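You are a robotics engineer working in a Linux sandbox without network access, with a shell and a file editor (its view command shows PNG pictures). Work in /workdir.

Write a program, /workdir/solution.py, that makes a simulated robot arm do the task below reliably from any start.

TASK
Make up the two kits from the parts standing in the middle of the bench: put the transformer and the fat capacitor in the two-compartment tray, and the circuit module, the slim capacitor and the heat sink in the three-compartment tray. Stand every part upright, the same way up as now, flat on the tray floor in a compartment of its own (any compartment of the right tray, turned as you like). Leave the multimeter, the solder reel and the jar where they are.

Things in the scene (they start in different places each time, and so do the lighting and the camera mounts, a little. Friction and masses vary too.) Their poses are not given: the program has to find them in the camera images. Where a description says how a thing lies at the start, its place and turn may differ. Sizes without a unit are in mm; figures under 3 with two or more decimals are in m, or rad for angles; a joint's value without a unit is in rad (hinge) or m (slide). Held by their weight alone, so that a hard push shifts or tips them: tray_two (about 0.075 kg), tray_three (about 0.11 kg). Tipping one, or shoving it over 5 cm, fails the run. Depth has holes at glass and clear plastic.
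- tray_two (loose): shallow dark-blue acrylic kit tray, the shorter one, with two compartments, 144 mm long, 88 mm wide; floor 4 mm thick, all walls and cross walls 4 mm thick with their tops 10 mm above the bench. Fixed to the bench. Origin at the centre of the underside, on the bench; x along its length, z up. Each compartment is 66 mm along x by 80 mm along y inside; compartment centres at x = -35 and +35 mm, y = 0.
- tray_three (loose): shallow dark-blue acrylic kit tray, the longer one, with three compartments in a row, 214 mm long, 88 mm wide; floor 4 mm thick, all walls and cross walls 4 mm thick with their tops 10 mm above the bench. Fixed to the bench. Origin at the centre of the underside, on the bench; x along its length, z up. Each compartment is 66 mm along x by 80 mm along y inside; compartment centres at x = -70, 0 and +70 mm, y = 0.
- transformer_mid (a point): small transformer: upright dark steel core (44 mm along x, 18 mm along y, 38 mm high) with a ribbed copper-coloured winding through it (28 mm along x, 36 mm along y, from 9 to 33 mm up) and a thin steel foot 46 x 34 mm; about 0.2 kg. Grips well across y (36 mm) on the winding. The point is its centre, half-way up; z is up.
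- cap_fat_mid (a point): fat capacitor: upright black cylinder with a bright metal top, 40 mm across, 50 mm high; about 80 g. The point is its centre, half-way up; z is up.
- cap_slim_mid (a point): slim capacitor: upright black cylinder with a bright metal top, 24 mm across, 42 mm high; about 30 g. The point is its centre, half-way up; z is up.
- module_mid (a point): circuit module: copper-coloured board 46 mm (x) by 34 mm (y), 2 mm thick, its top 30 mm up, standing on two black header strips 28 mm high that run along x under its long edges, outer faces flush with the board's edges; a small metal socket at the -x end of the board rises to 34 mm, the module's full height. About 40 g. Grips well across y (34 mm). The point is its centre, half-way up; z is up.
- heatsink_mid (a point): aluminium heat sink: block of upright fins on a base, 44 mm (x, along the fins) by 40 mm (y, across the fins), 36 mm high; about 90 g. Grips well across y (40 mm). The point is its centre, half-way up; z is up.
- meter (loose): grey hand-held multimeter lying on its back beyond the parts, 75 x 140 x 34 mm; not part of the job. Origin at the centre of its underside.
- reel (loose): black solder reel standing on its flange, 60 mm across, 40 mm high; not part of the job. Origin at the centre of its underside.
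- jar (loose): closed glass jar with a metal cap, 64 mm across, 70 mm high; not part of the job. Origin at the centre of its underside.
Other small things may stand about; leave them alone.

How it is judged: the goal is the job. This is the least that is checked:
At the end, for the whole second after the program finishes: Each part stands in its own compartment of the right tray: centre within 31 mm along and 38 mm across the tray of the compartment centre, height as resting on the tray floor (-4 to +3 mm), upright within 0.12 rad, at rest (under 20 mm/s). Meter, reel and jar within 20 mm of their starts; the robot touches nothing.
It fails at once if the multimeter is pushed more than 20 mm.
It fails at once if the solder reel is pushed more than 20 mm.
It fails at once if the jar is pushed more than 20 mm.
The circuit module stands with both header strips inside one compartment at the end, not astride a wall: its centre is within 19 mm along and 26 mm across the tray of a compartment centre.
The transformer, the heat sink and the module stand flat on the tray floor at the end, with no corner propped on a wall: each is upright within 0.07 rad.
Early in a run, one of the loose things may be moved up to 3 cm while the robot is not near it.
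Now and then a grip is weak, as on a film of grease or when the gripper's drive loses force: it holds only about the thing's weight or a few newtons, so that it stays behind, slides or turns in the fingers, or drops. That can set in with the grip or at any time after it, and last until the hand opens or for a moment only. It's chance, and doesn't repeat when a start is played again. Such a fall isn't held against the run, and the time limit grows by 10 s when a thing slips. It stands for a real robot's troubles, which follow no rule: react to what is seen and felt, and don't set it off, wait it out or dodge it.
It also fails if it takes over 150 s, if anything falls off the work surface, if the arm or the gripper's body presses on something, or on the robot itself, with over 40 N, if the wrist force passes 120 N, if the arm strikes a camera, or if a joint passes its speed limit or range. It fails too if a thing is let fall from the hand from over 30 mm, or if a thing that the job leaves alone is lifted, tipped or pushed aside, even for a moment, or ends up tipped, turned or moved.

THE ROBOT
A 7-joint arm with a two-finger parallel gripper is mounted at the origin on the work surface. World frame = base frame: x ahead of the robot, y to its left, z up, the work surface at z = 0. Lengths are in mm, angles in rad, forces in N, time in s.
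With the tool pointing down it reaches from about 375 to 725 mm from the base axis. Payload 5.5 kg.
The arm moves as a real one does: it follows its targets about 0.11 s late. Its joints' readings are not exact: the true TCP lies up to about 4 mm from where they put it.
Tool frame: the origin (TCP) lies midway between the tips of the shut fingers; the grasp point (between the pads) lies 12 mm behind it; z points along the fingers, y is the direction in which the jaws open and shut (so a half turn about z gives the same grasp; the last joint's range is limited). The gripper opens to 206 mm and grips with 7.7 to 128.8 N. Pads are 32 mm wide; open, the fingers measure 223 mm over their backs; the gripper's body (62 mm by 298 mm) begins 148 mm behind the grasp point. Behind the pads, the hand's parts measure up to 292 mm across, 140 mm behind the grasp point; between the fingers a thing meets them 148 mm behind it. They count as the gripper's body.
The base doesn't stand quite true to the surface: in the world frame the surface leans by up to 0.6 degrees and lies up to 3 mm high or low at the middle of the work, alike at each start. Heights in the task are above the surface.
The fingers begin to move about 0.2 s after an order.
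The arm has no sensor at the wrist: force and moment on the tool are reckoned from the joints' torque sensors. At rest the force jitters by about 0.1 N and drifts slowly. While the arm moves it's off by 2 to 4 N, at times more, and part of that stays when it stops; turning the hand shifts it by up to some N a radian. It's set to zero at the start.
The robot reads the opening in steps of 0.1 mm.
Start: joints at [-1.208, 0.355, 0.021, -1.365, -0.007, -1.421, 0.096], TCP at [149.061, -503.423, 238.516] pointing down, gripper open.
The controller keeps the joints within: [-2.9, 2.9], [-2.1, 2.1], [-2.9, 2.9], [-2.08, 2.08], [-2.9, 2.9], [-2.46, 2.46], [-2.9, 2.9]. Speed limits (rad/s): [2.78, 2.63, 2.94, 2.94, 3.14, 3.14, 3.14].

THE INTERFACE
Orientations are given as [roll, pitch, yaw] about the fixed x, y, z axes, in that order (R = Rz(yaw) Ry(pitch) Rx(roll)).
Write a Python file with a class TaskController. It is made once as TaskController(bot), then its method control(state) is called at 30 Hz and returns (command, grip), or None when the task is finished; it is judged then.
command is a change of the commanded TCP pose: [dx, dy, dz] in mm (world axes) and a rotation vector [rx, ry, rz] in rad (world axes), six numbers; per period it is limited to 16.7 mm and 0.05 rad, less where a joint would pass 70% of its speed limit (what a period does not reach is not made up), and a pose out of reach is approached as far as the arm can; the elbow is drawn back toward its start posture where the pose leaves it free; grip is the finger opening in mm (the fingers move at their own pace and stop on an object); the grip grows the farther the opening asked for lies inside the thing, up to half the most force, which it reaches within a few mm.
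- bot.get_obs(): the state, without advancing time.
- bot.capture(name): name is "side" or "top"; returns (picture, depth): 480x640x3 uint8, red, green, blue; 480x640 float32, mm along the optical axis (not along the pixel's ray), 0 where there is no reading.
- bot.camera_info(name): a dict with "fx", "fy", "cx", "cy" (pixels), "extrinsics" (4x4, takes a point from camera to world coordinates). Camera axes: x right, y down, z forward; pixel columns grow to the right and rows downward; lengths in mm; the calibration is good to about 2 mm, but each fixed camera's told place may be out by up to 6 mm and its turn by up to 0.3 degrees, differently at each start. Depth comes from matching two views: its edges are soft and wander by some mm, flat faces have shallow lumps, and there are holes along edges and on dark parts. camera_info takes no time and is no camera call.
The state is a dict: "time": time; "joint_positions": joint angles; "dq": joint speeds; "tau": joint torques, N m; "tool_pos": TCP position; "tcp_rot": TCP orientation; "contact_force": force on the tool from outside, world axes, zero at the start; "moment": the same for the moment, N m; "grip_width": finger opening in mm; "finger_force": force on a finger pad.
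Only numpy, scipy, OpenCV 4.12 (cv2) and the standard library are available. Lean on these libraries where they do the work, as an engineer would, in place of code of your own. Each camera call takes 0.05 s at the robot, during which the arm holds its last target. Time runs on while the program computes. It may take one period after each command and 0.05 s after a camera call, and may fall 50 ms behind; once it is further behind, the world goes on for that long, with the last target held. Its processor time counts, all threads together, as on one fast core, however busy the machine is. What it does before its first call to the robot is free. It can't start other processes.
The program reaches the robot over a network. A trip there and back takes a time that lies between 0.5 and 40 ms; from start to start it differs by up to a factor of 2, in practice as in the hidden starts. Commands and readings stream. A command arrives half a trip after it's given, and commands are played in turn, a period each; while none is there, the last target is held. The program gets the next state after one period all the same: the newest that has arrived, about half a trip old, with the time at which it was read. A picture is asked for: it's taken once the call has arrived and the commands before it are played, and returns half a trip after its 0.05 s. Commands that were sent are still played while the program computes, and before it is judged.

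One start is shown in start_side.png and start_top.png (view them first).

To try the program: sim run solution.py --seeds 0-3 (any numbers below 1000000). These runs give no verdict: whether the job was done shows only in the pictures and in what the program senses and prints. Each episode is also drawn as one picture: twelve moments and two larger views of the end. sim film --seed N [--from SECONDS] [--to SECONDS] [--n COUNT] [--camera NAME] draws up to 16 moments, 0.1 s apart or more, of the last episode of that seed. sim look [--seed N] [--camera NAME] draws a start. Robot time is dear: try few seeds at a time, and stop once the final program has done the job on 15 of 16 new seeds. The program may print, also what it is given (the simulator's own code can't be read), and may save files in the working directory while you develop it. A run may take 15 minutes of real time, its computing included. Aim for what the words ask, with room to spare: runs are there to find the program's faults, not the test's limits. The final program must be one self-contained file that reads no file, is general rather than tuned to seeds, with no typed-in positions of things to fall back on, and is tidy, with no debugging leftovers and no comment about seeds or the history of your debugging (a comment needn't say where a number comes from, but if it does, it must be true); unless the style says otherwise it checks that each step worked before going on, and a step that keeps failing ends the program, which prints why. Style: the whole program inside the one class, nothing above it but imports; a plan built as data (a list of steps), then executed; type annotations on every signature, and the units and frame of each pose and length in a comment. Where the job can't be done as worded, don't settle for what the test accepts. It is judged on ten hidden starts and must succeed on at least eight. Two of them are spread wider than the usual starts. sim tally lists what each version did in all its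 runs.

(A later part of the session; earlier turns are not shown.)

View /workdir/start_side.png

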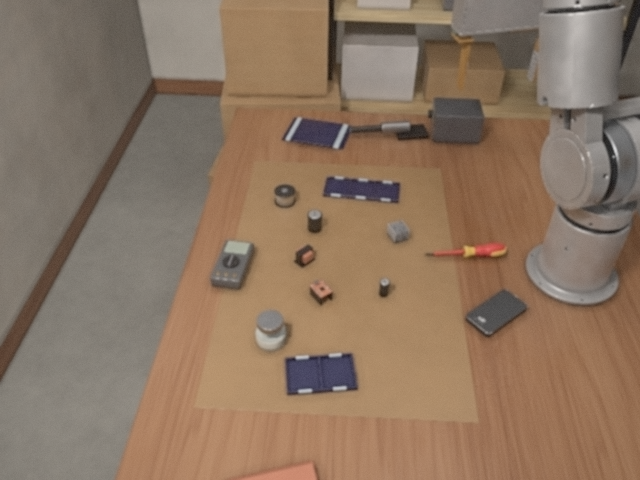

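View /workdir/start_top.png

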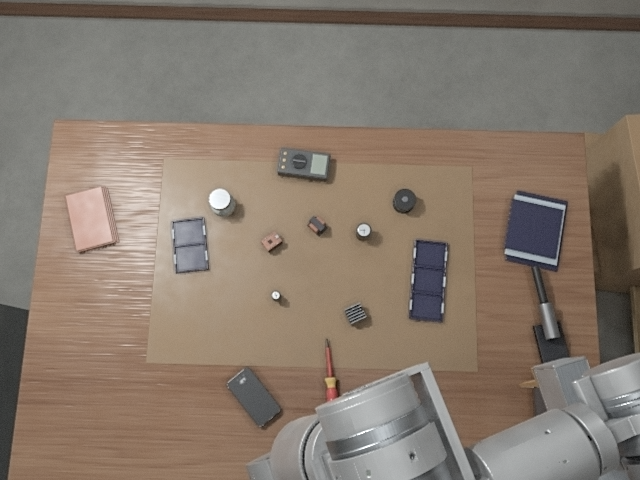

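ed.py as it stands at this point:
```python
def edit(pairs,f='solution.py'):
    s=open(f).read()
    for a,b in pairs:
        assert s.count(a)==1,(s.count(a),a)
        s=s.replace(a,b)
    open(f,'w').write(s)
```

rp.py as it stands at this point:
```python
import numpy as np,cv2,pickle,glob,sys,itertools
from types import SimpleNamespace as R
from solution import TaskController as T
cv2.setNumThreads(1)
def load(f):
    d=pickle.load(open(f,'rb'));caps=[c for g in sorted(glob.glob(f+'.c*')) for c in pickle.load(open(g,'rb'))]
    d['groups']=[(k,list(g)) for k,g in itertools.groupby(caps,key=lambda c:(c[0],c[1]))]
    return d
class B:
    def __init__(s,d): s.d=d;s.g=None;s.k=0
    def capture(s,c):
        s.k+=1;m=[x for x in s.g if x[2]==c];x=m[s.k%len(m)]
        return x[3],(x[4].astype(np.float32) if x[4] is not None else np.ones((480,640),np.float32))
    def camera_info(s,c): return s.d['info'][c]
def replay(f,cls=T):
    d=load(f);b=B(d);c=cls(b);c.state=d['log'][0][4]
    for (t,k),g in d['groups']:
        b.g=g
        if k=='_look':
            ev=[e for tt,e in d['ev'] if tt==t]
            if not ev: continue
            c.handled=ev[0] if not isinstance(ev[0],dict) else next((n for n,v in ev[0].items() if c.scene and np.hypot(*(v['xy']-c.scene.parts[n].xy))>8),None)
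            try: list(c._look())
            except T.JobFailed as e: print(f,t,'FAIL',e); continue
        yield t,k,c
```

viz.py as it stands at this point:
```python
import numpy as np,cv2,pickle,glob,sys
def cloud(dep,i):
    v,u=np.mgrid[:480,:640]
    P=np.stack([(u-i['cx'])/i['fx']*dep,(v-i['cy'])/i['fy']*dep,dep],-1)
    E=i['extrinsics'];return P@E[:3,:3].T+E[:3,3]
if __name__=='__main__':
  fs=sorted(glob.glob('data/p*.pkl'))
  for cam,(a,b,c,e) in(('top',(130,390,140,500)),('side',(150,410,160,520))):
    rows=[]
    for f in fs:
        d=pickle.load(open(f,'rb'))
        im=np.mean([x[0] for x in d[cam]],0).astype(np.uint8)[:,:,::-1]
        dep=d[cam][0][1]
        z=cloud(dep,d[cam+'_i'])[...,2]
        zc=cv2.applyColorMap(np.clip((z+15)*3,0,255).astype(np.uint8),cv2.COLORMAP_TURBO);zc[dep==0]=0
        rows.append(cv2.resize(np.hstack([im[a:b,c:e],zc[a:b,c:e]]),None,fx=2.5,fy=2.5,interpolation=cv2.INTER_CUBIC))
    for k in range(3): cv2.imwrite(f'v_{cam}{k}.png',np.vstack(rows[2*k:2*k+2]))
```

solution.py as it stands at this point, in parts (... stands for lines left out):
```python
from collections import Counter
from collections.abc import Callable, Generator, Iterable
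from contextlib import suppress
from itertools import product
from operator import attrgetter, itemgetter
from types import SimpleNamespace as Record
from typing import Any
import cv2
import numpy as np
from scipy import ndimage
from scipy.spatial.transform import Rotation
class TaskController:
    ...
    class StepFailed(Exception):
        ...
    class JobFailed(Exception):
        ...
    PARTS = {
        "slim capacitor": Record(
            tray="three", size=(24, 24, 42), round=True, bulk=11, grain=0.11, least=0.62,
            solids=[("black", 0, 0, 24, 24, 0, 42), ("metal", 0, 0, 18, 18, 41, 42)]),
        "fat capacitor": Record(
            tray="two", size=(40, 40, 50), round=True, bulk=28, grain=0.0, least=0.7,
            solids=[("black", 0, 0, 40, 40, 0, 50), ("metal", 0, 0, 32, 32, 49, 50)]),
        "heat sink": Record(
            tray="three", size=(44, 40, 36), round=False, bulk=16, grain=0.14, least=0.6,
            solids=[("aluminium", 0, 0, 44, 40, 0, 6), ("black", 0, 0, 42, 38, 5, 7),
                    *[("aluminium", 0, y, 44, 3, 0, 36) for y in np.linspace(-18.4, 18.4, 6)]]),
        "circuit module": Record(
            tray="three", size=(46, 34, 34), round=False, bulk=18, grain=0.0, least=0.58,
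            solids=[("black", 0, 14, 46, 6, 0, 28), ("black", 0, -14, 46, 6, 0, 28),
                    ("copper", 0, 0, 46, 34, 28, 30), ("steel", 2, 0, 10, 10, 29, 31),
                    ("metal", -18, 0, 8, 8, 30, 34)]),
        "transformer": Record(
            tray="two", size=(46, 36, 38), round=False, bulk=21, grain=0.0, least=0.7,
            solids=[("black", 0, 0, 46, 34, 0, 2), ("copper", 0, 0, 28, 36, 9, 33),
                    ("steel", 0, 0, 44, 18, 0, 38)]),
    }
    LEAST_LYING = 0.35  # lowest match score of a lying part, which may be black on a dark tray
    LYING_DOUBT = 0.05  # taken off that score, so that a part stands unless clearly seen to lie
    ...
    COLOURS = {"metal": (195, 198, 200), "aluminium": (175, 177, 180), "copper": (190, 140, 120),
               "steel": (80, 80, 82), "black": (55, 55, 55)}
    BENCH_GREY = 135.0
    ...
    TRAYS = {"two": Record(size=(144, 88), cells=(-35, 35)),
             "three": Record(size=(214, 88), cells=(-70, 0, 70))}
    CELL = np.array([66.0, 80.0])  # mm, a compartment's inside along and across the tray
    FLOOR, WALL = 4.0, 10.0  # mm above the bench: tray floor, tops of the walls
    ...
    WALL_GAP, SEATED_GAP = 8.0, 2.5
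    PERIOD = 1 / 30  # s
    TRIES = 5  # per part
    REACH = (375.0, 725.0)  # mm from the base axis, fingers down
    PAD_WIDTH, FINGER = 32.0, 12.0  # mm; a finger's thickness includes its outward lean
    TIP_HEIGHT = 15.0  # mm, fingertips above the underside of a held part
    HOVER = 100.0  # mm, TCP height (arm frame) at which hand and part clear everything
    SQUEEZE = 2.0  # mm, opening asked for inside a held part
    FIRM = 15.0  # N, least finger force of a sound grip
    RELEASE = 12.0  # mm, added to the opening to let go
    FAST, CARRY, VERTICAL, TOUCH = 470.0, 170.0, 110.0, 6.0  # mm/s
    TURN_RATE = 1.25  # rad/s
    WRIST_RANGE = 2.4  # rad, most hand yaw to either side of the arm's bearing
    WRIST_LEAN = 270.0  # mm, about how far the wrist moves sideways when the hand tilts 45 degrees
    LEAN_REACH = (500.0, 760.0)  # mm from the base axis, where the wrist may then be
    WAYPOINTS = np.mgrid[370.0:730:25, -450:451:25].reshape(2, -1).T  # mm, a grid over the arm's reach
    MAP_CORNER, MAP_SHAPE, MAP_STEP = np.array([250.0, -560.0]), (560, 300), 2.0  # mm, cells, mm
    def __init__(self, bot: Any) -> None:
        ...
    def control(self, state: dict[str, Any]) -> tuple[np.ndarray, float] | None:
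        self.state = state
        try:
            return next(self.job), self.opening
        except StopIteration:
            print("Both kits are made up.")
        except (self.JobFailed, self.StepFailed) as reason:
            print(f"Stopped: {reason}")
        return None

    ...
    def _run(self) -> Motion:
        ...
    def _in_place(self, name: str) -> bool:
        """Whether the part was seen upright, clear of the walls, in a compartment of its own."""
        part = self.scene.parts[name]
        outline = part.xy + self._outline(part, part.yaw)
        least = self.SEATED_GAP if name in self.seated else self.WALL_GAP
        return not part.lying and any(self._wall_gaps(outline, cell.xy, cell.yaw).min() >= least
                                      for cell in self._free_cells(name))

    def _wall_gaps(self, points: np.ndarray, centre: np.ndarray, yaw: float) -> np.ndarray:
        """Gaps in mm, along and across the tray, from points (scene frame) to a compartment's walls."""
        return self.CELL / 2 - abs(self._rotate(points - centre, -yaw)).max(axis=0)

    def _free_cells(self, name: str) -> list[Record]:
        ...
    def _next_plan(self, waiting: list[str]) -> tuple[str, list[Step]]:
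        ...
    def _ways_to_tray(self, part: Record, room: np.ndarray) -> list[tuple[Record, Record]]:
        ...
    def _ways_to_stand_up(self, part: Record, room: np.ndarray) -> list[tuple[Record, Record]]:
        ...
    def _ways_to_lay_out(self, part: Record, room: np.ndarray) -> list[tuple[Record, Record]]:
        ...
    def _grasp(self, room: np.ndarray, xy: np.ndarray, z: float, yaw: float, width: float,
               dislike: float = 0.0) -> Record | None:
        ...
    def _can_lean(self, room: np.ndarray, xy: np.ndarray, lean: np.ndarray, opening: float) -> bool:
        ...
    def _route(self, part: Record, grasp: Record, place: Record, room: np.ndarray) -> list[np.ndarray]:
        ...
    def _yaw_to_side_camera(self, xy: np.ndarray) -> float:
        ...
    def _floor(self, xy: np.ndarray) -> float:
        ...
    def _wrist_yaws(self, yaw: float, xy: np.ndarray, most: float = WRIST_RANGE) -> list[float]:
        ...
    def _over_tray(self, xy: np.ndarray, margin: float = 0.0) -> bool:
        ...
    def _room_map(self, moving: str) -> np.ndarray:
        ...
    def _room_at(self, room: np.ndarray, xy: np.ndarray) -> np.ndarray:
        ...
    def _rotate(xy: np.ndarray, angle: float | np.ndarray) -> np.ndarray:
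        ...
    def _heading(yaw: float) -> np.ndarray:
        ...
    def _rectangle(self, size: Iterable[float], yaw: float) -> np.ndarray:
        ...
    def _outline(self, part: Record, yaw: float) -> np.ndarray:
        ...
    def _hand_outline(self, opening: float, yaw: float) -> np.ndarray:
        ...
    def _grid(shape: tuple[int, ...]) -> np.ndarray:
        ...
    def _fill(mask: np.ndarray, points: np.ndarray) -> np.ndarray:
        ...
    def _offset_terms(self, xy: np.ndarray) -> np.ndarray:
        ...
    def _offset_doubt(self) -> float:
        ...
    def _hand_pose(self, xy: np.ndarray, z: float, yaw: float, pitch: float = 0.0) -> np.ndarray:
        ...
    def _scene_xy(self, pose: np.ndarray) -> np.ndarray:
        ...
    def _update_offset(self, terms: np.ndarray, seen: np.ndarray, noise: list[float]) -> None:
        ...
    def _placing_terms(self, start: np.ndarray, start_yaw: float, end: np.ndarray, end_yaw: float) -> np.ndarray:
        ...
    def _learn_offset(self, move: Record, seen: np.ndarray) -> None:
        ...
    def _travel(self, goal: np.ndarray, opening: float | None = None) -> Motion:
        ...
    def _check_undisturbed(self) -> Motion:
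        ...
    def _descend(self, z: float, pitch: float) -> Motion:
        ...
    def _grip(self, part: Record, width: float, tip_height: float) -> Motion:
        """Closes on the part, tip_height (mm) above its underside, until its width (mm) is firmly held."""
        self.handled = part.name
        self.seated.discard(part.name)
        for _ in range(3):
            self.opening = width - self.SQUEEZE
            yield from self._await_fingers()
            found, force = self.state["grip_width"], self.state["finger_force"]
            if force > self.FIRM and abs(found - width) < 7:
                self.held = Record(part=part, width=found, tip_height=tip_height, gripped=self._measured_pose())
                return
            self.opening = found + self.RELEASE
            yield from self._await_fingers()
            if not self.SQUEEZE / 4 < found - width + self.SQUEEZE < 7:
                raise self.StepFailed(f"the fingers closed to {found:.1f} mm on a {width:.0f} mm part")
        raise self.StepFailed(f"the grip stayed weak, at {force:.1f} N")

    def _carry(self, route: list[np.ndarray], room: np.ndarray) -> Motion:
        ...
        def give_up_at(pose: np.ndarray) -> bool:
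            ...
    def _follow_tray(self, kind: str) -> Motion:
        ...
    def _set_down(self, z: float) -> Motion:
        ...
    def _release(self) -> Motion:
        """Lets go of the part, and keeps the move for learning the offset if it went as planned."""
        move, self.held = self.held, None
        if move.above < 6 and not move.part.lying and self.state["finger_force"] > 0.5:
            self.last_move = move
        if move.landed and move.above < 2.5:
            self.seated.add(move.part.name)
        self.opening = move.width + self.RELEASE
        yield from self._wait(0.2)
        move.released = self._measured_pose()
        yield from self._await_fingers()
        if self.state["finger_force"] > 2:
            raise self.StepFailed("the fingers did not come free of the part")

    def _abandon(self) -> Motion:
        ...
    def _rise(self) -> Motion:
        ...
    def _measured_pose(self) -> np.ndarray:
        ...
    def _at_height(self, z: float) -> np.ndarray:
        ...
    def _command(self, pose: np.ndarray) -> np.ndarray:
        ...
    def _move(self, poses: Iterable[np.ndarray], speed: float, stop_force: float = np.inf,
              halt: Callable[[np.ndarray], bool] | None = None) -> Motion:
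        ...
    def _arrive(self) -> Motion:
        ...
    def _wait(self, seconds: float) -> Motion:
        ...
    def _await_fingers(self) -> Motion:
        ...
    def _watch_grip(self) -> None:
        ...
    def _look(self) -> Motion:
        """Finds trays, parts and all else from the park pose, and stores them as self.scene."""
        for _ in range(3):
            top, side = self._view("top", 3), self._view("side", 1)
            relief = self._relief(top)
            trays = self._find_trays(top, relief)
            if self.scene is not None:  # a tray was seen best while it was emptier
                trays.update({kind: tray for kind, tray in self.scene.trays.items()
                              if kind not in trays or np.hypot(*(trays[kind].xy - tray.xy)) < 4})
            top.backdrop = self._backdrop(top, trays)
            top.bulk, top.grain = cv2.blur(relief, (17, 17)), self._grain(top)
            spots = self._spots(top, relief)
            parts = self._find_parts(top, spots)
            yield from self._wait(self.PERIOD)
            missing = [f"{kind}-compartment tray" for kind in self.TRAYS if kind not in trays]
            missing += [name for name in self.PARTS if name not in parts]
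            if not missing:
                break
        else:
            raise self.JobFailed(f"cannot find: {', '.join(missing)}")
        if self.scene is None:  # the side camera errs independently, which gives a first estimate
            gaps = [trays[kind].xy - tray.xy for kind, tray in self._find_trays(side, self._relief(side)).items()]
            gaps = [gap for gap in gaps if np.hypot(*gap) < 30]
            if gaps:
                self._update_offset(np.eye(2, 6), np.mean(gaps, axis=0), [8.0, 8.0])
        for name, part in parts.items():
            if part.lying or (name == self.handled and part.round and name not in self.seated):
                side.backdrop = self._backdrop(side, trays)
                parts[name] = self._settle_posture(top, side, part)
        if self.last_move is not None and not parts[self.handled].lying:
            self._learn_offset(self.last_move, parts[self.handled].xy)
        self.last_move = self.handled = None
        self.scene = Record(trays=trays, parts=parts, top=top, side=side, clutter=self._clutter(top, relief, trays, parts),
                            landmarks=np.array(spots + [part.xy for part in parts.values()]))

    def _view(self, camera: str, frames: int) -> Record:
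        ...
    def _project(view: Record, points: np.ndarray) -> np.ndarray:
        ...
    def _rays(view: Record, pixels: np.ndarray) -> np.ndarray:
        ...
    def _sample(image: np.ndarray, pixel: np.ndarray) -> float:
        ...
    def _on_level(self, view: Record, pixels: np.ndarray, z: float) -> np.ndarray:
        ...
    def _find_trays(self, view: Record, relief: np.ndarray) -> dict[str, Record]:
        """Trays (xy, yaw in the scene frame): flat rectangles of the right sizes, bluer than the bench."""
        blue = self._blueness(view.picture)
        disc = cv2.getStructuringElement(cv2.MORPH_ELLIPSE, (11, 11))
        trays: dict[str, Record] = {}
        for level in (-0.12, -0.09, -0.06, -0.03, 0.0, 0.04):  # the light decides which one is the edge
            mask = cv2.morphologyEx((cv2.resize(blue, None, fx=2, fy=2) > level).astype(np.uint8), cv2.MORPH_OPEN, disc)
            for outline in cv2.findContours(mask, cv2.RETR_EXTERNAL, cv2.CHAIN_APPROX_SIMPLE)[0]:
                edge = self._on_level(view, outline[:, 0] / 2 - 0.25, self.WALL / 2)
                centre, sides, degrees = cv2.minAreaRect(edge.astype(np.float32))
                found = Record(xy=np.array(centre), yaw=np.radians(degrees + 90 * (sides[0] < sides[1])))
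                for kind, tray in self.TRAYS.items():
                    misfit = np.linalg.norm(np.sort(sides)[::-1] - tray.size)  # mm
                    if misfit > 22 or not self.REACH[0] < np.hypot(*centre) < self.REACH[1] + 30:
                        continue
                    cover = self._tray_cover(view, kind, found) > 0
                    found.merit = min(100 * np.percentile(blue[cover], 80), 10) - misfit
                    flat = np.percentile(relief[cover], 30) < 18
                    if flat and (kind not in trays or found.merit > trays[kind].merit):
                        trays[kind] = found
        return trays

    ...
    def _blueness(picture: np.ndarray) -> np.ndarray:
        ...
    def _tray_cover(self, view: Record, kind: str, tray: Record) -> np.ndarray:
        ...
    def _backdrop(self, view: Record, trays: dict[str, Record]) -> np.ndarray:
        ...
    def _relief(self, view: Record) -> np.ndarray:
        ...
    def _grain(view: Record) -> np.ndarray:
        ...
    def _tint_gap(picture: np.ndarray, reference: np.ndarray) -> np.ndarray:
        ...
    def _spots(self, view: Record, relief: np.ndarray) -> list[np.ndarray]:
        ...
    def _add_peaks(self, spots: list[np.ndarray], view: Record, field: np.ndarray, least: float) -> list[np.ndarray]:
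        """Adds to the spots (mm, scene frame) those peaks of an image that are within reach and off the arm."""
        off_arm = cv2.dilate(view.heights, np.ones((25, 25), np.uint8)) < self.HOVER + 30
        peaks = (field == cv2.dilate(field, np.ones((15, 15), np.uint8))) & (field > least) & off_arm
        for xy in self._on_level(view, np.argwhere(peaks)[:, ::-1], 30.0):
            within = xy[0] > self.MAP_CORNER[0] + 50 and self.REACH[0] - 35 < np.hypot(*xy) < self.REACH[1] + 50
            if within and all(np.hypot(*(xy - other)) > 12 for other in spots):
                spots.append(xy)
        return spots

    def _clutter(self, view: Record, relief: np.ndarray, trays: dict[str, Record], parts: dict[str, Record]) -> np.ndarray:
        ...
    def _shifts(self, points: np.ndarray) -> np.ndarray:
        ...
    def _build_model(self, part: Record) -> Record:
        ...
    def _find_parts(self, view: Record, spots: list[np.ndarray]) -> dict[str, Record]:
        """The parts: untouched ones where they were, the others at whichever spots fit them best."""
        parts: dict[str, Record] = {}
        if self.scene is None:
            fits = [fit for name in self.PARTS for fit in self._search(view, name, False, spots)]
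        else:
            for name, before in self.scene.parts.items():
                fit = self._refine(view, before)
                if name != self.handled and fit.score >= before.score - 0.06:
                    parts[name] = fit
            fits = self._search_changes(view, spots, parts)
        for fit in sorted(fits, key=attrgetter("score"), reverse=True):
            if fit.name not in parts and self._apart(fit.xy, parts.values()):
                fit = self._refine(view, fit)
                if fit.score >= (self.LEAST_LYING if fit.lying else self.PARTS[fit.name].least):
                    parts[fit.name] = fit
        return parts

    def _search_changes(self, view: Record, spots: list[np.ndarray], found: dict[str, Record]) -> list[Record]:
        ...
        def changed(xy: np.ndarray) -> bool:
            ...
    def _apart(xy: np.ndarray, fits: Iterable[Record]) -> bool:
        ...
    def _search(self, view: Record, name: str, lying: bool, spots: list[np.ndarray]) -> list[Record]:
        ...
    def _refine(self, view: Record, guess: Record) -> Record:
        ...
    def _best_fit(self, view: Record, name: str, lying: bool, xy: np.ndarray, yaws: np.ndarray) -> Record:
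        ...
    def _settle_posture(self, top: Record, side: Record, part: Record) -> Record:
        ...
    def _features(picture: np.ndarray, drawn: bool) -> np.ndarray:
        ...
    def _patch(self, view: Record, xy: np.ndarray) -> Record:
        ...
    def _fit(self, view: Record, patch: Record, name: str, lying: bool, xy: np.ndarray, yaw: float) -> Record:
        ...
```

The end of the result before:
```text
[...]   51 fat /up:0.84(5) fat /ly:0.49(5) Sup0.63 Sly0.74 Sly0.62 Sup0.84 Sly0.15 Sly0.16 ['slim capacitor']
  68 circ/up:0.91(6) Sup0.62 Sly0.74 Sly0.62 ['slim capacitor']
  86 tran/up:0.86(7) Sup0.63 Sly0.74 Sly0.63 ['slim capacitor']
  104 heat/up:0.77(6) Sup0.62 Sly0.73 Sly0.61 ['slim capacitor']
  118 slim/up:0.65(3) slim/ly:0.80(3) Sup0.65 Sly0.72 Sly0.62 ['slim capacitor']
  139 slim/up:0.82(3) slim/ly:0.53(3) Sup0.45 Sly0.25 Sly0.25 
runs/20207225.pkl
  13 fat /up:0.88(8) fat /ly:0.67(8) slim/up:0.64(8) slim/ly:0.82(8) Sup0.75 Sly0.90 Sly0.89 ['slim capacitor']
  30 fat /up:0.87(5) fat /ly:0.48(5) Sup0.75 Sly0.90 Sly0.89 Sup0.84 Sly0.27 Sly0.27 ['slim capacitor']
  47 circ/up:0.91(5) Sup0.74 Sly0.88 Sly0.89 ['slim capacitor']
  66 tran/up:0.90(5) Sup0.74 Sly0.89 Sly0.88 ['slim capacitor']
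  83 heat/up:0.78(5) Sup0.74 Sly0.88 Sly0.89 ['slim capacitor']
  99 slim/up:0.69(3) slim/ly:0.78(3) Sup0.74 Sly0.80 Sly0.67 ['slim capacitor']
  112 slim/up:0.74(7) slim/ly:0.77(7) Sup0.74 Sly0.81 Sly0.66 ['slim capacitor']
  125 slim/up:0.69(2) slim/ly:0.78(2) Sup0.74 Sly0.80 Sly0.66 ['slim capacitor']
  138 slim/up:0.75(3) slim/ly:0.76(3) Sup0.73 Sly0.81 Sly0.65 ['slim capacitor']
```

```bash
cd /workdir; python3 - <<'E'
from ed import edit
edit([
('''            fits = self._search_changes(view, spots, parts)
''','''            if move := self.last_move:
                yaw = move.part.yaw + move.released[3] - move.gripped[3]
                fit = self._refine(view, Record(name=self.handled, lying=False, xy=self._scene_xy(move.released), yaw=yaw))
                if fit.score >= self.PARTS[fit.name].least + 0.05:
                    parts[fit.name] = fit
            fits = self._search_changes(view, spots, parts)
'''),
('''"""The parts: untouched ones where they were, the others at whichever spots fit them best."""''','''"""The parts: where they were last seen or set down, or else at whichever spots fit them best."""'''),
('(name == self.handled and part.round and name not in self.seated)','(name == self.handled and part.round)'),
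('''        part = self.scene.parts[name]
        outline = part.xy + self._outline(part, part.yaw)
        least = self.SEATED_GAP if name in self.seated else self.WALL_GAP
        return not part.lying and any(self._wall_gaps(outline, cell.xy, cell.yaw).min() >= least
                                      for cell in self._free_cells(name))
''','''        least = self.SEATED_GAP if name in self.seated else self.WALL_GAP
        return not self.scene.parts[name].lying and self._seen_gap(name) >= least

    def _seen_gap(self, name: str) -> float:
        """Least gap in mm from a part to the walls of the free compartment that holds it; negative if none does."""
        part = self.scene.parts[name]
        outline = part.xy + self._outline(part, part.yaw)
        return max((self._wall_gaps(outline, cell.xy, cell.yaw).min() for cell in self._free_cells(name)), default=-np.inf)
'''),
('''            print("Both kits are made up.")
''','''            gaps = ", ".join(f"{name} {self._seen_gap(name):.0f}" for name in self.PARTS)
            print(f"Both kits are made up. Gaps to the walls, mm: {gaps}.")
'''),
('''        move, self.held = self.held, None
''','''        move, self.held = self.held, None
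        move.released = self._measured_pose()
'''),
('''        yield from self._wait(0.2)
        move.released = self._measured_pose()
        yield from self._await_fingers()
''','''        yield from self._await_fingers()
'''),
])
E
cat > t10.py <<'E'
from rp import *
from multiprocessing import Pool
class B0:
    def __init__(s,d): s.d=d;s.k=0
    def capture(s,c): s.k+=1;return s.d[c][s.k%4]
    def camera_info(s,c): return s.d[c+'_i']
class T2(T):
    def _route(s,part,g,p,room):
        r=super()._route(part,g,p,room);s.last=(g,p,r);return r
def job(f):
    d=pickle.load(open(f,'rb'));c=T2(B0(d));c.state=d['st'];list(c._look());o=[f[5:9]]
    c.offset[:]=0
    while w:=[n for n in c.PARTS if not c._in_place(n)]:
        n,plan=c._next_plan(w);g,p,r=c.last;part=c.scene.parts[n]
        c._update_offset(c._placing_terms(part.xy,g.yaw,p.xy,p.yaw),np.zeros(2),[2,1.8])
        o.append(f"{n[:4]} g{g.merit:.0f} p{p.merit:.0f} t{np.degrees(p.yaw-g.yaw):.0f}{' X' if g.width!=part.size[1] else ''}{' HIGH' if r[0][2]>90 else ''} d{c._offset_doubt():.1f} r{np.hypot(*g.xy):.0f}/{np.hypot(*p.xy):.0f}|")
        part.xy=p.xy;part.yaw+=p.yaw-g.yaw;c.seated.add(n)
    return ' '.join(o)
for r in Pool(4).map(job,sorted(glob.glob('data/p*.pkl'))): print(r)
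E
OMP_NUM_THREADS=1 OPENBLAS_NUM_THREADS=1 python3 t10.py
```

```text
p0_2 slim g16 p15 t-75 d3.4 r468/527| fat  g13 p13 t26 d2.0 r442/515| circ g9 p14 t78 d1.3 r677/595| heat g7 p13 t84 d1.3 r720/459| tran g7 p13 t1 d1.3 r591/571|
p10_ slim g16 p15 t71 d3.7 r661/531| fat  g13 p14 t-2 d1.7 r521/553| heat g8 p12 t-55 d1.6 r584/581| circ g8 p13 t-136 d1.3 r689/485| tran g7 p13 t-15 d1.1 r584/608|
p11_ slim g16 p15 t-73 d3.6 r669/569| fat  g13 p13 t-6 d2.1 r451/554| circ g9 p13 t50 d1.7 r659/502| heat g8 p13 t47 d1.5 r558/637| tran g8 p13 t-7 d1.5 r465/602|
p12_ slim g16 p15 t77 d3.2 r437/511| circ g12 p13 t68 d3.0 r670/468| heat g11 p13 t47 d2.8 r584/559| tran g11 p13 t-8 d2.5 r553/612| fat  g10 p14 t-1 d1.4 r647/680|
p13_ slim g16 p15 t73 d3.5 r632/611| circ g13 p14 t-53 d2.9 r642/663| heat g11 p13 t52 d2.8 r452/563| tran g11 p13 t-6 d2.5 r453/533| fat  g10 p14 t1 d2.3 r711/467|
p14_ slim g16 p15 t-62 d3.9 r687/489| fat  g14 p14 t2 d1.9 r695/610| heat g9 p13 t44 d1.6 r427/556| circ g8 p13 t119 d1.2 r594/424| tran g7 p13 t-45 d1.1 r640/556|
p15_ slim g16 p15 t75 d3.8 r667/618| circ g13 p13 t106 d2.6 r521/675| fat  g11 p14 t5 d1.8 r610/576| heat g8 p14 t-65 d1.2 r517/563| tran g7 p13 t108 d1.1 r594/535|
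p16_ slim g16 p14 t-58 d3.9 r559/593| fat  g14 p14 t5 d3.0 r542/647| circ g12 p13 t12 d1.9 r599/529| heat g9 p12 t27 d1.7 r602/658| tran g8 p12 t-47 d1.1 r456/583|
p17_ slim g16 p15 t-66 d3.7 r467/597| fat  g13 p12 t5 d3.0 r482/641| circ g11 p13 t82 d1.5 r571/653| tran g8 p13 t73 d1.2 r469/703| heat g7 p13 t-65 d1.0 r623/545|
p18_ slim g16 p15 t71 d3.6 r542/700| circ g13 p14 t-50 d3.2 r588/644| heat g12 p13 t49 d3.1 r468/758| tran g12 p13 t-53 d2.5 r651/680| fat  g10 p14 t132 d1.1 r655/614|
p19_ slim g16 p15 t-73 d3.4 r694/549| fat  g12 p13 t3 d1.8 r663/636| heat g9 p13 t2 d1.6 r421/617| circ g8 p13 t41 d1.5 r525/482| tran g8 p13 t33 d1.5 r629/576|
p1_2 slim g16 p15 t78 d3.1 r540/545| fat  g12 p12 t3 d2.4 r594/632| heat g10 p13 t-15 d1.9 r519/596| circ g9 p13 t30 d1.8 r486/500| tran g9 p12 t57 d1.5 r681/581|
p20_ slim g16 p15 t-71 d3.6 r435/595| fat  g13 p13 t9 d1.9 r654/602| circ g9 p14 t79 d1.3 r489/538| heat g7 p13 t43 d1.3 r663/654| tran g7 p13 t-85 d1.1 r443/547|
p21_ slim g16 p15 t-74 d3.6 r524/593| fat  g13 p13 t-16 d2.2 r644/655| heat g10 p12 t42 d1.7 r621/529| circ g8 p13 t96 d1.2 r492/658| tran g7 p13 t-81 d1.1 r430/589|
p22_ slim g16 p15 t74 d3.4 r451/696| fat  g13 p13 t16 d2.0 r499/648| circ g9 p13 t14 d1.8 r716/748| heat g8 p13 t-103 d1.5 r541/647| tran g8 p12 t66 d1.0 r634/586|
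p23_ slim g16 p15 t74 d3.7 r627/671| fat  g13 p14 t-4 d2.2 r427/651| circ g10 p13 t101 d1.9 r683/738| heat g9 p14 t-70 d1.2 r538/606| tran g7 p13 t-29 d1.1 r524/609|
p24_ slim g16 p15 t75 d3.8 r607/608| fat  g13 p13 t7 d2.6 r556/563| heat g11 p12 t33 d2.5 r526/651| circ g10 p13 t120 d1.9 r461/570| tran g9 p13 t-5 d1.2 r651/622|
p25_ slim g16 p15 t-67 d4.0 r642/565| fat  g14 p12 t7 d2.6 r692/561| circ g10 p13 t-26 d2.5 r563/529| heat g10 p11 t-167 d1.5 r575/608| tran g8 p13 t-81 d1.0 r526/502|
p26_ slim g16 p15 t-70 d3.7 r477/629| fat  g13 p13 t5 d1.9 r683/632| heat g9 p12 t51 d1.5 r685/692| circ g8 p13 t108 d1.2 r566/569| tran g7 p13 t-88 d0.9 r474/568|
p27_ slim g16 p15 t-79 d3.1 r673/621| fat  g12 p13 t-7 d2.0 r463/482| circ g9 p13 t-33 d1.8 r597/564| heat g8 p13 t102 d1.2 r578/680| tran g7 p13 t-46 d1.1 r476/544|
p28_ slim g16 p15 t84 d3.3 r700/646| circ g12 p14 t-9 d3.0 r591/698| fat  g11 p12 t-5 d1.6 r672/671| heat g8 p13 t159 d1.5 r497/597| tran g8 p13 t-90 d0.9 r568/604|
p29_ slim g16 p15 t74 d3.6 r463/610| fat  g13 p13 t-9 d2.2 r671/659| circ g10 p13 t19 d2.0 r463/670| heat g9 p14 t-59 d1.4 r671/551| tran g8 p13 t-43 d1.3 r546/593|
p2_2 slim g16 p15 t-72 d3.6 r680/608| fat  g13 p14 t3 d2.6 r482/634| circ g10 p13 t35 d2.0 r570/551| heat g9 p13 t35 d1.8 r462/667| tran g9 p13 t-23 d1.5 r669/584|
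p30_ slim g16 p15 t80 d3.2 r648/526| fat  g11 p13 t-13 d2.0 r658/461| heat g9 p13 t-125 d1.4 r515/579| circ g8 p13 t-59 d1.3 r624/478| tran g7 p13 t28 d1.1 r538/528|
p31_ slim g16 p15 t-78 d3.2 r691/530| fat  g12 p13 t12 d1.8 r631/542| heat g9 p13 t145 d1.4 r447/597| circ g8 p13 t-68 d1.1 r458/465| tran g7 p13 t-30 d1.0 r653/606|
p32_ slim g16 p15 t74 d3.2 r602/636| circ g12 p13 t63 d3.0 r602/702| heat g12 p14 t-84 d2.1 r494/571| tran g9 p13 t55 d1.8 r557/498| fat  g9 p14 t-4 d1.7 r691/561|
p33_ slim g16 p15 t-77 d3.2 r579/615| fat  g12 p13 t1 d1.9 r502/529| circ g9 p13 t-51 d1.7 r698/558| heat g8 p13 t102 d1.2 r470/675| tran g7 p13 t11 d1.1 r509/464|
p34_ slim g16 p15 t-71 d3.7 r458/631| fat  g13 p14 t4 d2.1 r475/580| circ g9 p13 t-6 d1.9 r554/577| heat g9 p14 t48 d1.5 r678/687| tran g8 p13 t-44 d1.5 r692/645|
p35_ slim g16 p15 t72 d3.7 r524/567| fat  g13 p13 t7 d1.6 r519/563| circ g8 p13 t3 d1.6 r443/617| heat g8 p13 t-99 d1.5 r595/522| tran g8 p13 t-46 d1.2 r570/620|
p36_ slim g16 p15 t70 d3.8 r515/706| fat  g14 p13 t7 d2.1 r579/611| circ g9 p14 t-12 d1.8 r647/649| heat g9 p13 t-144 d1.2 r536/765| tran g7 p13 t-38 d1.0 r578/542|
p37_ slim g16 p15 t-73 d3.5 r696/712| circ g13 p13 t-31 d3.2 r492/759| heat g12 p13 t-109 d2.5 r552/670| fat  g10 p12 t14 d2.0 r543/558| tran g9 p12 t82 d1.1 r606/500|
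p38_ slim g16 p15 t-78 d3.3 r570/582| fat  g12 p13 t6 d1.8 r453/578| circ g8 p14 t80 d1.3 r661/524| heat g7 p13 t-58 d1.3 r667/643| tran g7 p13 t-59 d1.2 r447/646|
p39_ slim g16 p15 t78 d3.3 r562/621| fat  g12 p12 t-10 d1.7 r671/648| heat g8 p13 t-22 d1.5 r465/687| circ g8 p13 t-31 d1.4 r477/556| tran g8 p13 t38 d1.4 r679/581|
p3_2 slim g16 p15 t-83 d3.3 r608/695| fat  g12 p14 t5 d1.7 r610/519| circ g8 p13 t90 d1.4 r543/754| heat g7 p13 t-72 d1.3 r672/639| tran g7 p13 t-9 d1.2 r429/462|
p40_ slim g16 p15 t-76 d3.1 r503/522| fat  g12 p12 t3 d2.0 r520/688| circ g9 p13 t-70 d1.8 r665/470| heat g9 p14 t92 d1.1 r632/577| tran g7 p13 t61 d1.1 r526/755|
p41_ slim g16 p15 t-73 HIGH d3.6 r567/525| fat  g13 p11 t15 d2.0 r616/639| circ g9 p14 t61 HIGH d1.5 r677/462| heat g8 p13 t-50 d1.4 r446/589| tran g8 p13 t-57 d1.4 r573/596|
p42_ slim g16 p15 t-73 d3.4 r659/639| fat  g12 p13 t13 d1.9 r570/439| heat g9 p13 t-28 d1.7 r692/691| tran g8 p12 t48 d1.7 r651/496| circ g8 p12 t161 d1.0 r539/591|
p43_ slim g16 p15 t-75 d3.7 r688/509| circ g13 p13 t36 d3.4 r545/443| heat g12 p14 t87 d2.3 r420/575| tran g10 p13 t-94 d1.5 r487/616| fat  g8 p14 t0 d1.5 r632/551|
p44_ slim g16 p15 t-75 d3.5 r696/651| fat  g13 p13 t-12 d1.8 r622/642| circ g9 p14 t-2 d1.6 r510/715| heat g8 p14 t28 d1.5 r443/589| tran g8 p13 t86 d1.3 r574/578|
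p45_ slim g16 p15 t78 d3.3 r560/604| fat  g12 p13 t15 d1.7 r486/584| circ g8 p14 t-7 d1.6 r682/550| heat g8 p13 t20 d1.5 r468/661| tran g8 p13 t-65 d1.4 r686/642|
p46_ slim g16 p15 t-74 d3.8 r629/694| fat  g13 p13 t-14 d2.7 r656/612| circ g11 p13 t-125 d2.3 r457/760| heat g10 p14 t106 d1.2 r466/630| tran g7 p13 t-55 d0.9 r701/675|
p47_ slim g16 p15 t-72 d3.3 r429/571| fat  g12 p13 t-0 d2.0 r478/678| heat g9 p13 t-6 d1.8 r568/521| circ g8 p13 t72 d1.4 r701/625| tran g8 p13 t53 d1.3 r661/608|
p4_2 slim g16 p15 t74 d3.6 r524/674| fat  g13 p13 t-27 d2.4 r605/656| heat g10 p13 t23 d2.2 r591/721| circ g10 p13 t56 d2.1 r434/631| tran g9 p12 t-43 d1.4 r665/588|
p5_3 slim g16 p15 t-72 d3.8 r664/708| circ g14 p14 t-9 d3.6 r500/773| heat g13 p13 t21 d3.5 r520/643| fat  g13 p12 t5 d1.9 r673/673| tran g9 p13 t-9 d1.6 r434/631|
p6_2 slim g16 p15 t71 d3.8 r434/656| fat  g13 p13 t-19 d1.9 r511/487| circ g9 p14 t-49 d1.6 r704/596| heat g8 p13 t56 d1.6 r685/718| tran g8 p13 t24 d1.6 r537/551|
p7_2 slim g16 p15 t74 d3.7 r693/669| fat  g13 p12 t-11 d2.1 r680/710| heat g9 p12 t47 d1.9 r462/735| circ g9 p13 t101 d1.8 r647/604| tran g8 p13 t-87 d1.1 r550/657|
p8_2 slim g16 p15 t-75 d3.5 r666/619| fat  g13 p12 t10 d1.8 r667/638| heat g9 p13 t-38 d1.7 r568/684| circ g8 p13 t-53 d1.6 r472/556| tran g8 p13 t28 d1.5 r462/573|
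p9_2 slim g16 p15 t74 d3.5 r568/566| fat  g13 p13 t16 d2.1 r600/573| heat g9 p13 t3 d1.9 r472/625| circ g9 p13 t-39 d1.7 r472/509| tran g8 p13 t-40 d1.5 r629/631|
```

```bash
cd /workdir; python3 - <<'E'
from ed import edit
edit([('np.hypot(*centre) < self.REACH[1] + 30','np.hypot(*centre) < self.REACH[1] + 50'),('np.hypot(*xy) < self.REACH[1] + 50','np.hypot(*xy) < self.REACH[1] + 80')])
E
cat > drop.py <<'E'
_B2=TaskController
class TaskController(_B2):
    done=(); pulse=0; plan=None
    def _route(s,part,*a):
        r=super()._route(part,*a)
        if s.plan is None:
            x,y=s.scene.trays['three'].xy
            opts=[((592,-388),{'fat capacitor':0,'circuit module':1}),((440,-395),{'slim capacitor':0}),((437,-292),{'slim capacitor':0}),((557,378),{'slim capacitor':1}),((545,-268),{'fat capacitor':1}),((448,310),{'transformer':1,'heat sink':1})]
            s.plan=min(opts,key=lambda o:np.hypot(o[0][0]-x,o[0][1]-y))[1];print(s.plan)
        s.mode=s.plan.get(part.name) if part.name not in s.done and r[0][2]<90 else None
        if s.mode is not None:
            for p in r: p[2]=40
        return r
    def control(s,st):
        r=super().control(st)
        if r is None: return r
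        if s.held and s.cur=='_carry' and s.mode is not None and s.held.part.name not in s.done and s.target[2]>39:
            d=np.hypot(*(s.target[:2]-s.held.gripped[:2]));xy=s._scene_xy(s.target)
            if (s.mode==0 and d>40) or s._over_tray(xy,38) and d>10:
                s.done+=(s.held.part.name,); s.pulse=8; print('INJECT',st['time'],s.held.part.name,s.target.round())
        if s.pulse: s.pulse-=1; return r[0],r[1]+5
        return r
E
mv runs/* old/; cat solution.py devtail.py drop.py > dev.py; sim run dev.py --seeds 0,3,4,5,25,42 | grep -v drawn | grep -v "^          t"
```

```text
seed 0: ran (109.52 s, 6.22 s of it while the program computed)
  peaks (forces smoothed over 0.04 s; joint_speed as a share of its limit): {'wrist_N': 74.26, 'joint_speed': 0.36}
  printed:
    1.9 look circ:0.77 fat :0.90 heat:0.94 slim:0.84 tran:0.93 off [ 3.  -1.1] 4.8 placed []
    {'fat capacitor': 1}
    5.4 s, slim capacitor: something on the bench has moved
    9.3 look circ:0.77 fat :0.90 heat:0.94 slim:0.84 tran:0.93 off [ 3.  -1.1] 4.8 placed []
       slim capacitor at [668.3 111.4  15.6] w 23.1 F 49.0 | carry z 55 F 49.0 | down [ 542.2 -267.8   19.2] landed True above 0.2
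    25.4 look circ:0.76 fat :0.90 heat:0.94 slim:0.84 tran:0.93 off [6.7 0. ] 3.6 placed [('slim', 4, 4)]
    INJECT 32.975 fat capacitor [523. 205.  40.  -0.   0.]
       fat capacitor at [480.3 -63.2  15.4] w 39.3 F 52.7 | carry z 40 F 49.6 | down [498.5 293.2  33.4] landed True above 14.4
    41.5 look circ:0.77 fat :0.91 heat:0.94 slim:0.84 tran:0.93 off [6.7 0. ] 3.6 placed [('slim', 4, 4), ('fat ', -10, -4)]
       fat capacitor at [509.4 295.   19.4] w 39.3 F 52.7 | carry z 63 F 52.7 | down [565.1 273.7  19.8] landed True above 0.8
    57.1 look circ:0.77 fat :0.89 heat:0.94 slim:0.84 tran:0.93 off [6. 4.] 2.6 placed [('slim', 4, 4), ('fat ', -4, -5)]
       circuit module at [564.2  -9.7  15.4] w 33.7 F 64.4 | carry z 47 F 64.4 | down [ 469.4 -280.8   18.9] landed True above -0.1
    73.8 look circ:0.95 fat :0.89 heat:0.94 slim:0.85 tran:0.93 off [7.2 3.2] 2.1 placed [('slim', 4, 4), ('fat ', -4, -5), ('circ', 1, -3)]
       heat sink at [444.6  98.3  15.3] w 39.8 F 64.3 | carry z 49 F 64.3 | down [ 606.9 -261.    21.4] landed True above 2.4
    90.7 look circ:0.95 fat :0.89 heat:0.94 slim:0.85 tran:0.93 off [7.9 2.7] 1.9 placed [('slim', 4, 4), ('fat ', -4, -5), ('circ', 1, -3), ('heat', 1, -2)]
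       transformer at [654.9 -84.7  13.7] w 35.7 F 64.4 | carry z 51 F 64.4 | down [496.8 288.7  15.3] landed True above -3.7
    108.1 look circ:0.95 fat :0.90 heat:0.94 slim:0.85 tran:0.93 off [8.2 2.4] 1.4 placed [('slim', 4, 3), ('fat ', -4, -5), ('circ', 1, -3), ('heat', 1, -2), ('tran', -1, -1)]
    Both kits are made up. Gaps to the walls, mm: slim capacitor 17, fat capacitor 9, heat sink 12, circuit module 14, transformer 14.
    /workdir/runs/20538069.pkl
seed 3: ran (125.02 s, 6.91 s of it while the program computed)
  peaks (forces smoothed over 0.04 s; joint_speed as a share of its limit): {'wrist_N': 15.47, 'joint_speed': 0.41}
  printed:
    1.8 look circ:0.85 fat :0.92 heat:0.95 slim:0.92 tran:0.92 off [0.7 0.5] 4.8 placed []
    {'transformer': 1, 'heat sink': 1}
    7.6 s, slim capacitor: the grip weakened to 3.7 N
       slim capacitor at [498.9 205.9  15.4] w 23.1 F 49.0 | down [498.2 205.4   9.5] landed False above -5.5
    16.0 look circ:0.86 fat :0.92 heat:0.95 slim:0.92 tran:0.91 off [ 0.7 -2.5] 4.8 placed []
       slim capacitor at [499.  205.   15.4] w 23.1 F 49.0 | carry z 55 F 49.0 | down [447.9 312.6  18.4] landed True above -0.6
    32.9 look circ:0.85 fat :0.93 heat:0.95 slim:0.87 tran:0.91 off [ 4.4 -2.2] 1.9 placed [('slim', -4, -6)]
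    INJECT 41.2583 heat sink [452. 229.  40.  -2.   0.]
    41.9 s, heat sink: it slipped out of the fingers
    46.7 look circ:0.85 fat :0.93 heat:0.87 slim:0.85 tran:0.91 off [ 4.4 -2.2] 1.9 placed [('slim', -3, -6)]
       heat sink at [495.1 262.3  19.3] w 39.9 F 63.8 | carry z 49 F 63.8 | down [375.2 326.2  13.5] landed False above -5.5
    64.1 look circ:0.86 fat :0.93 heat:0.81 slim:0.87 tran:0.91 off [ 4.2 -2.1] 1.8 placed [('slim', -4, -6), ('heat', 1, 1)]
       circuit module at [481.1  45.3  15.4] w 33.7 F 64.4 | carry z 47 F 64.4 | down [512.9 298.   18.8] landed True above -0.2
    80.9 look circ:0.95 fat :0.93 heat:0.86 slim:0.88 tran:0.91 off [ 3.7 -2.3] 1.8 placed [('slim', -4, -6), ('heat', 1, -3), ('circ', 0, -1)]
       fat capacitor at [589.6 -20.3  15.5] w 39.3 F 52.7 | carry z 63 F 52.7 | down [ 490.7 -392.7   19.1] landed True above 0.1
    96.2 look circ:0.95 fat :0.88 heat:0.86 slim:0.88 tran:0.91 off [ 4.3 -4.2] 1.3 placed [('slim', -4, -6), ('heat', 1, -3), ('circ', 0, -1), ('fat ', 1, -6)]
    INJECT 105.575 transformer [ 422. -314.   40.    1.    0.]
    106.2 s, transformer: it slipped out of the fingers
    110.9 look circ:0.95 fat :0.88 heat:0.85 slim:0.88 tran:0.81 off [ 4.3 -4.2] 1.3 placed [('slim', -4, -6), ('heat', 1, -3), ('circ', 0, -1), ('fat ', 1, -4)]
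       transformer at [ 407.4 -332.9   14.7] w 35.8 F 64.0 | carry z 51 F 64.0 | down [ 419.5 -392.1   17.3] landed True above -1.7
    123.5 look circ:0.95 fat :0.90 heat:0.86 slim:0.88 tran:0.94 off [ 4.3 -4.3] 1.1 placed [('slim', -4, -6), ('heat', 1, -3), ('circ', 0, -1), ('fat ', 1, -4), ('tran', 0, -7)]
    Both kits are made up. Gaps to the walls, mm: slim capacitor 17, fat capacitor 12, heat sink 11, circuit module 16, transformer 9.
    /workdir/runs/20557544.pkl
seed 4: ran (116.49 s, 7.62 s of it while the program computed)
  peaks (forces smoothed over 0.04 s; joint_speed as a share of its limit): {'wrist_N': 70.31, 'joint_speed': 0.37}
  printed:
    2.9 look circ:0.83 fat :0.88 heat:0.95 slim:0.88 tran:0.94 off [-2.  -1.3] 4.8 placed []
    {'fat capacitor': 0, 'circuit module': 1}
       slim capacitor at [656.6 113.7  15.6] w 23.1 F 49.0 | carry z 55 F 49.0 | down [ 594.4 -386.8   19.9] landed True above 0.9
    19.5 look circ:0.82 fat :0.90 heat:0.95 slim:0.84 tran:0.95 off [-3.6 -1.3] 3.8 placed [('slim', 2, 2)]
    INJECT 28.7167 circuit module [ 658. -318.   40.    1.    0.]
    29.4 s, circuit module: it slipped out of the fingers
    34.0 look circ:0.90 fat :0.90 heat:0.96 slim:0.84 tran:0.94 off [-3.6 -1.3] 3.8 placed [('slim', 2, 2)]
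    INJECT 40.3667 fat capacitor [664.  -4.  40.  -0.   0.]
    40.8 s, fat capacitor: the grip weakened to 0.1 N
       fat capacitor at [675.8 -42.   15.9] w 39.3 F 52.8 | down [647.7  48.3  40.3] landed True above 25.3
    47.7 look circ:0.90 fat :0.91 heat:0.96 slim:0.83 tran:0.94 off [-3.6 -1.3] 3.8 placed [('slim', 2, 2)]
       fat capacitor at [660.3  45.5  15.6] w 39.3 F 52.7 | carry z 63 F 52.7 | down [535.6 417.4  17.5] landed True above -1.5
    65.9 look circ:0.90 fat :0.88 heat:0.96 slim:0.84 tran:0.94 off [-3.3 -0.3] 2.3 placed [('slim', 2, 2), ('fat ', -1, -1)]
       heat sink at [ 497.1 -164.4   15.3] w 39.8 F 64.4 | carry z 100 F 64.4 | down [ 665.  -401.4   21.2] landed True above 2.2
    83.5 look circ:0.89 fat :0.87 heat:0.83 slim:0.84 tran:0.94 off [-2.7 -1.1] 2.0 placed [('slim', 2, 2), ('fat ', -1, -1), ('heat', 0, 4)]
       circuit module at [ 662.8 -341.    15.2] w 34.8 F 61.7 | carry z 47 F 61.7 | down [ 527.7 -372.    15.7] landed True above -3.3
    98.0 look circ:0.95 fat :0.87 heat:0.89 slim:0.84 tran:0.95 off [-2.7 -1.2] 1.9 placed [('slim', 2, 2), ('fat ', -1, -1), ('heat', 0, 4), ('circ', 0, 4)]
       transformer at [400.1 175.9  15.3] w 35.7 F 64.4 | carry z 51 F 64.4 | down [465.7 433.5  19. ] landed True above 0.0
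    115.1 look circ:0.95 fat :0.88 heat:0.90 slim:0.86 tran:0.95 off [-2.5 -1.5] 1.6 placed [('slim', 2, 2), ('fat ', -1, -1), ('heat', 0, 4), ('circ', 0, 4), ('tran', -1, 0)]
    Both kits are made up. Gaps to the walls, mm: slim capacitor 19, fat capacitor 12, heat sink 13, circuit module 12, transformer 13.
    /workdir/runs/20555330.pkl
seed 5: ran (104.17 s, 6.38 s of it while the program computed)
  peaks (forces smoothed over 0.04 s; joint_speed as a share of its limit): {'wrist_N': 33.53, 'joint_speed': 0.35}
  printed:
    1.9 look circ:0.77 fat :0.89 heat:0.94 slim:0.86 tran:0.91 off [-0.6 -0.5] 4.8 placed []
    {'slim capacitor': 1}
    5.0 s, slim capacitor: something on the bench has moved
    8.8 look circ:0.77 fat :0.89 heat:0.94 slim:0.87 tran:0.91 off [-0.6 -0.5] 4.8 placed []
    INJECT 16.9167 slim capacitor [537. 300.  40.   1.   0.]
    17.5 s, slim capacitor: it slipped out of the fingers
    22.9 look circ:0.77 fat :0.89 heat:0.94 slim:0.84 tran:0.91 off [-0.6 -0.5] 4.8 placed []
       slim capacitor at [546.1 321.2  15.4] w 23.1 F 49.0 | carry z 55 F 49.0 | down [557.8 378.9  19.2] landed True above 0.2
    40.2 look circ:0.77 fat :0.89 heat:0.94 slim:0.81 tran:0.91 off [2.  2.3] 3.2 placed [('slim', -3, -1)]
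       fat capacitor at [ 590.7 -124.8   15.6] w 39.3 F 52.7 | carry z 63 F 52.7 | down [ 611.1 -236.6   19.9] landed True above 0.9
    54.4 look circ:0.78 fat :0.91 heat:0.94 slim:0.81 tran:0.91 off [1.8 0.4] 2.4 placed [('slim', -3, -1), ('fat ', -2, 3)]
       heat sink at [587.9  46.2  15.3] w 39.8 F 64.4 | carry z 49 F 64.4 | down [622.6 357.8  18.8] landed True above -0.2
    71.1 look circ:0.77 fat :0.91 heat:0.80 slim:0.80 tran:0.91 off [2.2 0.8] 2.1 placed [('slim', -3, -1), ('fat ', -2, 3), ('heat', -3, -3)]
       circuit module at [389.5 205.1  15.4] w 33.6 F 64.4 | carry z 47 F 64.4 | down [486.4 394.2  19.5] landed True above 0.5
    87.7 look circ:0.94 fat :0.91 heat:0.85 slim:0.81 tran:0.91 off [2.5 0.8] 2.0 placed [('slim', -3, -1), ('fat ', -2, 3), ('heat', -3, -3), ('circ', -1, 2)]
       transformer at [656.2 -87.3  14.6] w 35.7 F 64.3 | carry z 51 F 64.3 | down [ 542.2 -225.8   17.9] landed True above -1.1
    102.7 look circ:0.94 fat :0.92 heat:0.85 slim:0.81 tran:0.97 off [2.8 1. ] 1.4 placed [('slim', -3, -1), ('fat ', -2, 3), ('heat', -3, -3), ('circ', -1, 2), ('tran', -1, -1)]
    Both kits are made up. Gaps to the walls, mm: slim capacitor 18, fat capacitor 11, heat sink 9, circuit module 15, transformer 14.
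    /workdir/runs/20536104.pkl
seed 25: ran (66.81 s, 7.55 s of it while the program computed)
  peaks (forces smoothed over 0.04 s; joint_speed as a share of its limit): {'wrist_N': 13.46, 'joint_speed': 0.7}
  printed:
    3.2 look circ:0.75 fat :0.92 heat:0.93 slim:0.86 tran:0.88 off [-1.  -0.7] 4.8 placed []
    {'slim capacitor': 0}
    INJECT 9.1667 slim capacitor [ 607. -198.   40.   -0.    0.]
    9.6 s, slim capacitor: the grip weakened to 0.0 N
    13.6 look circ:0.76 fat :0.92 heat:0.93 slim:0.84LYING333 tran:0.88 off [-1.  -0.7] 4.8 placed []
       slim capacitor at [ 539.7 -223.8    7.6] w 23.2 F 54.6 | carry z 37 F 54.6 | down [ 546.1 -224.8    7.5] landed True above 0.5
    28.0 look circ:0.75 fat :0.92 heat:0.94 slim:0.83LYING267 tran:0.89 off [-1.  -0.7] 4.8 placed []
       slim capacitor at [ 544.5 -224.2   15.4] w 23.1 F 36.2 | carry z 100 F 44.3 | down [ 443.7 -398.4   25.7] landed True above 2.7
    46.9 look circ:0.75 fat :0.92 heat:0.94 slim:0.66LYING159 tran:0.89 off [-1.  -0.7] 4.8 placed [('slim', -11, 10)]
    52.4 s, slim capacitor: the fingers closed to 22.1 mm on a 24 mm part
    55.8 look circ:0.76 fat :0.93 heat:0.94 slim:0.67LYING159 tran:0.88 off [-1.  -0.7] 4.8 placed [('slim', -14, 10)]
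    61.4 s, slim capacitor: the fingers closed to 22.0 mm on a 24 mm part
    65.1 look circ:0.76 fat :0.93 heat:0.94 slim:0.67LYING159 tran:0.89 off [-1.  -0.7] 4.8 placed [('slim', -14, 10)]
    Stopped: 5 tries at the slim capacitor failed, last because the fingers closed to 22.0 mm on a 24 mm part
    /workdir/runs/20604942.pkl
seed 42: ran (145.29 s, 9.51 s of it while the program computed)
  peaks (forces smoothed over 0.04 s; joint_speed as a share of its limit): {'wrist_N': 25.95, 'joint_speed': 0.7}
  printed:
    1.9 look circ:0.81 fat :0.88 heat:0.95 slim:0.86 tran:0.90 off [-0.6 -0.7] 4.8 placed []
    {'slim capacitor': 0}
    6.8 s, slim capacitor: the grip weakened to 11.6 N
       slim capacitor at [ 621.4 -187.2   15.4] w 23.1 F 49.0 | down [ 621.2 -187.2    9.5] landed False above -5.5
    14.8 look circ:0.81 fat :0.88 heat:0.94 slim:0.86 tran:0.90 off [ 1.  -5.2] 4.8 placed []
    INJECT 20.975 slim capacitor [ 583. -209.   40.   -0.    0.]
    21.6 s, slim capacitor: it slipped out of the fingers
    25.0 look circ:0.81 fat :0.88 heat:0.94 slim:0.83LYING210 tran:0.90 off [ 1.  -5.2] 4.8 placed []
       slim capacitor at [ 577.6 -265.8    7.5] w 23.2 F 54.7 | carry z 37 F 54.7 | down [644.  -70.    7.7] landed True above 0.7
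    40.8 look circ:0.81 fat :0.89 heat:0.94 slim:0.81LYING276 tran:0.90 off [ 1.  -5.2] 4.8 placed []
       slim capacitor at [649.5 -72.    6.4] w 23.2 F 54.7 | carry z 37 F 54.7 | down [644.  -70.1   5.2] landed True above -1.8
    55.1 look circ:0.81 fat :0.88 heat:0.94 slim:0.82LYING276 tran:0.90 off [ 1.  -5.2] 4.8 placed []
       slim capacitor at [646.6 -67.4  15.3] w 23.1 F 47.6 | carry z 100 F 47.7 | down [ 439.4 -284.5   22.7] landed True above -0.3
    75.5 look circ:0.81 fat :0.88 heat:0.94 slim:0.79 tran:0.90 off [ 1.  -5.2] 4.8 placed [('slim', 8, 2)]
       fat capacitor at [617.7 129.3  15. ] w 39.4 F 58.1 | carry z 63 F 58.0 | down [485.6 203.7  17.6] landed True above -1.4
    92.3 look circ:0.81 fat :0.88 heat:0.94 slim:0.78 tran:0.90 off [ 2.8 -2.6] 4.4 placed [('slim', 8, 2), ('fat ', -1, 4)]
       heat sink at [500.6  99.8  15. ] w 39.9 F 64.1 | carry z 49 F 64.1 | down [ 501.2 -277.3   19.7] landed True above 0.7
    108.5 look circ:0.81 fat :0.88 heat:0.78 slim:0.78 tran:0.90 off [ 3.2 -3.5] 4.1 placed [('slim', 8, 2), ('fat ', -2, 3), ('heat', 2, -3)]
       circuit module at [617.   51.4  14.9] w 33.7 F 64.1 | carry z 47 F 64.1 | down [ 361.7 -299.2   17.3] landed True above -1.7
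    124.9 look circ:0.94 fat :0.88 heat:0.90 slim:0.84 tran:0.90 off [ 4.1 -3.3] 1.7 placed [('slim', 9, 2), ('fat ', -1, 4), ('heat', 1, -3), ('circ', -2, -1)]
       transformer at [ 521.1 -105.2   15. ] w 35.7 F 64.2 | carry z 51 F 64.1 | down [413.9 192.6  17.3] landed True above -1.7
    Stopped: cannot find: circuit module
    /workdir/runs/20688886.pkl
6 run
```

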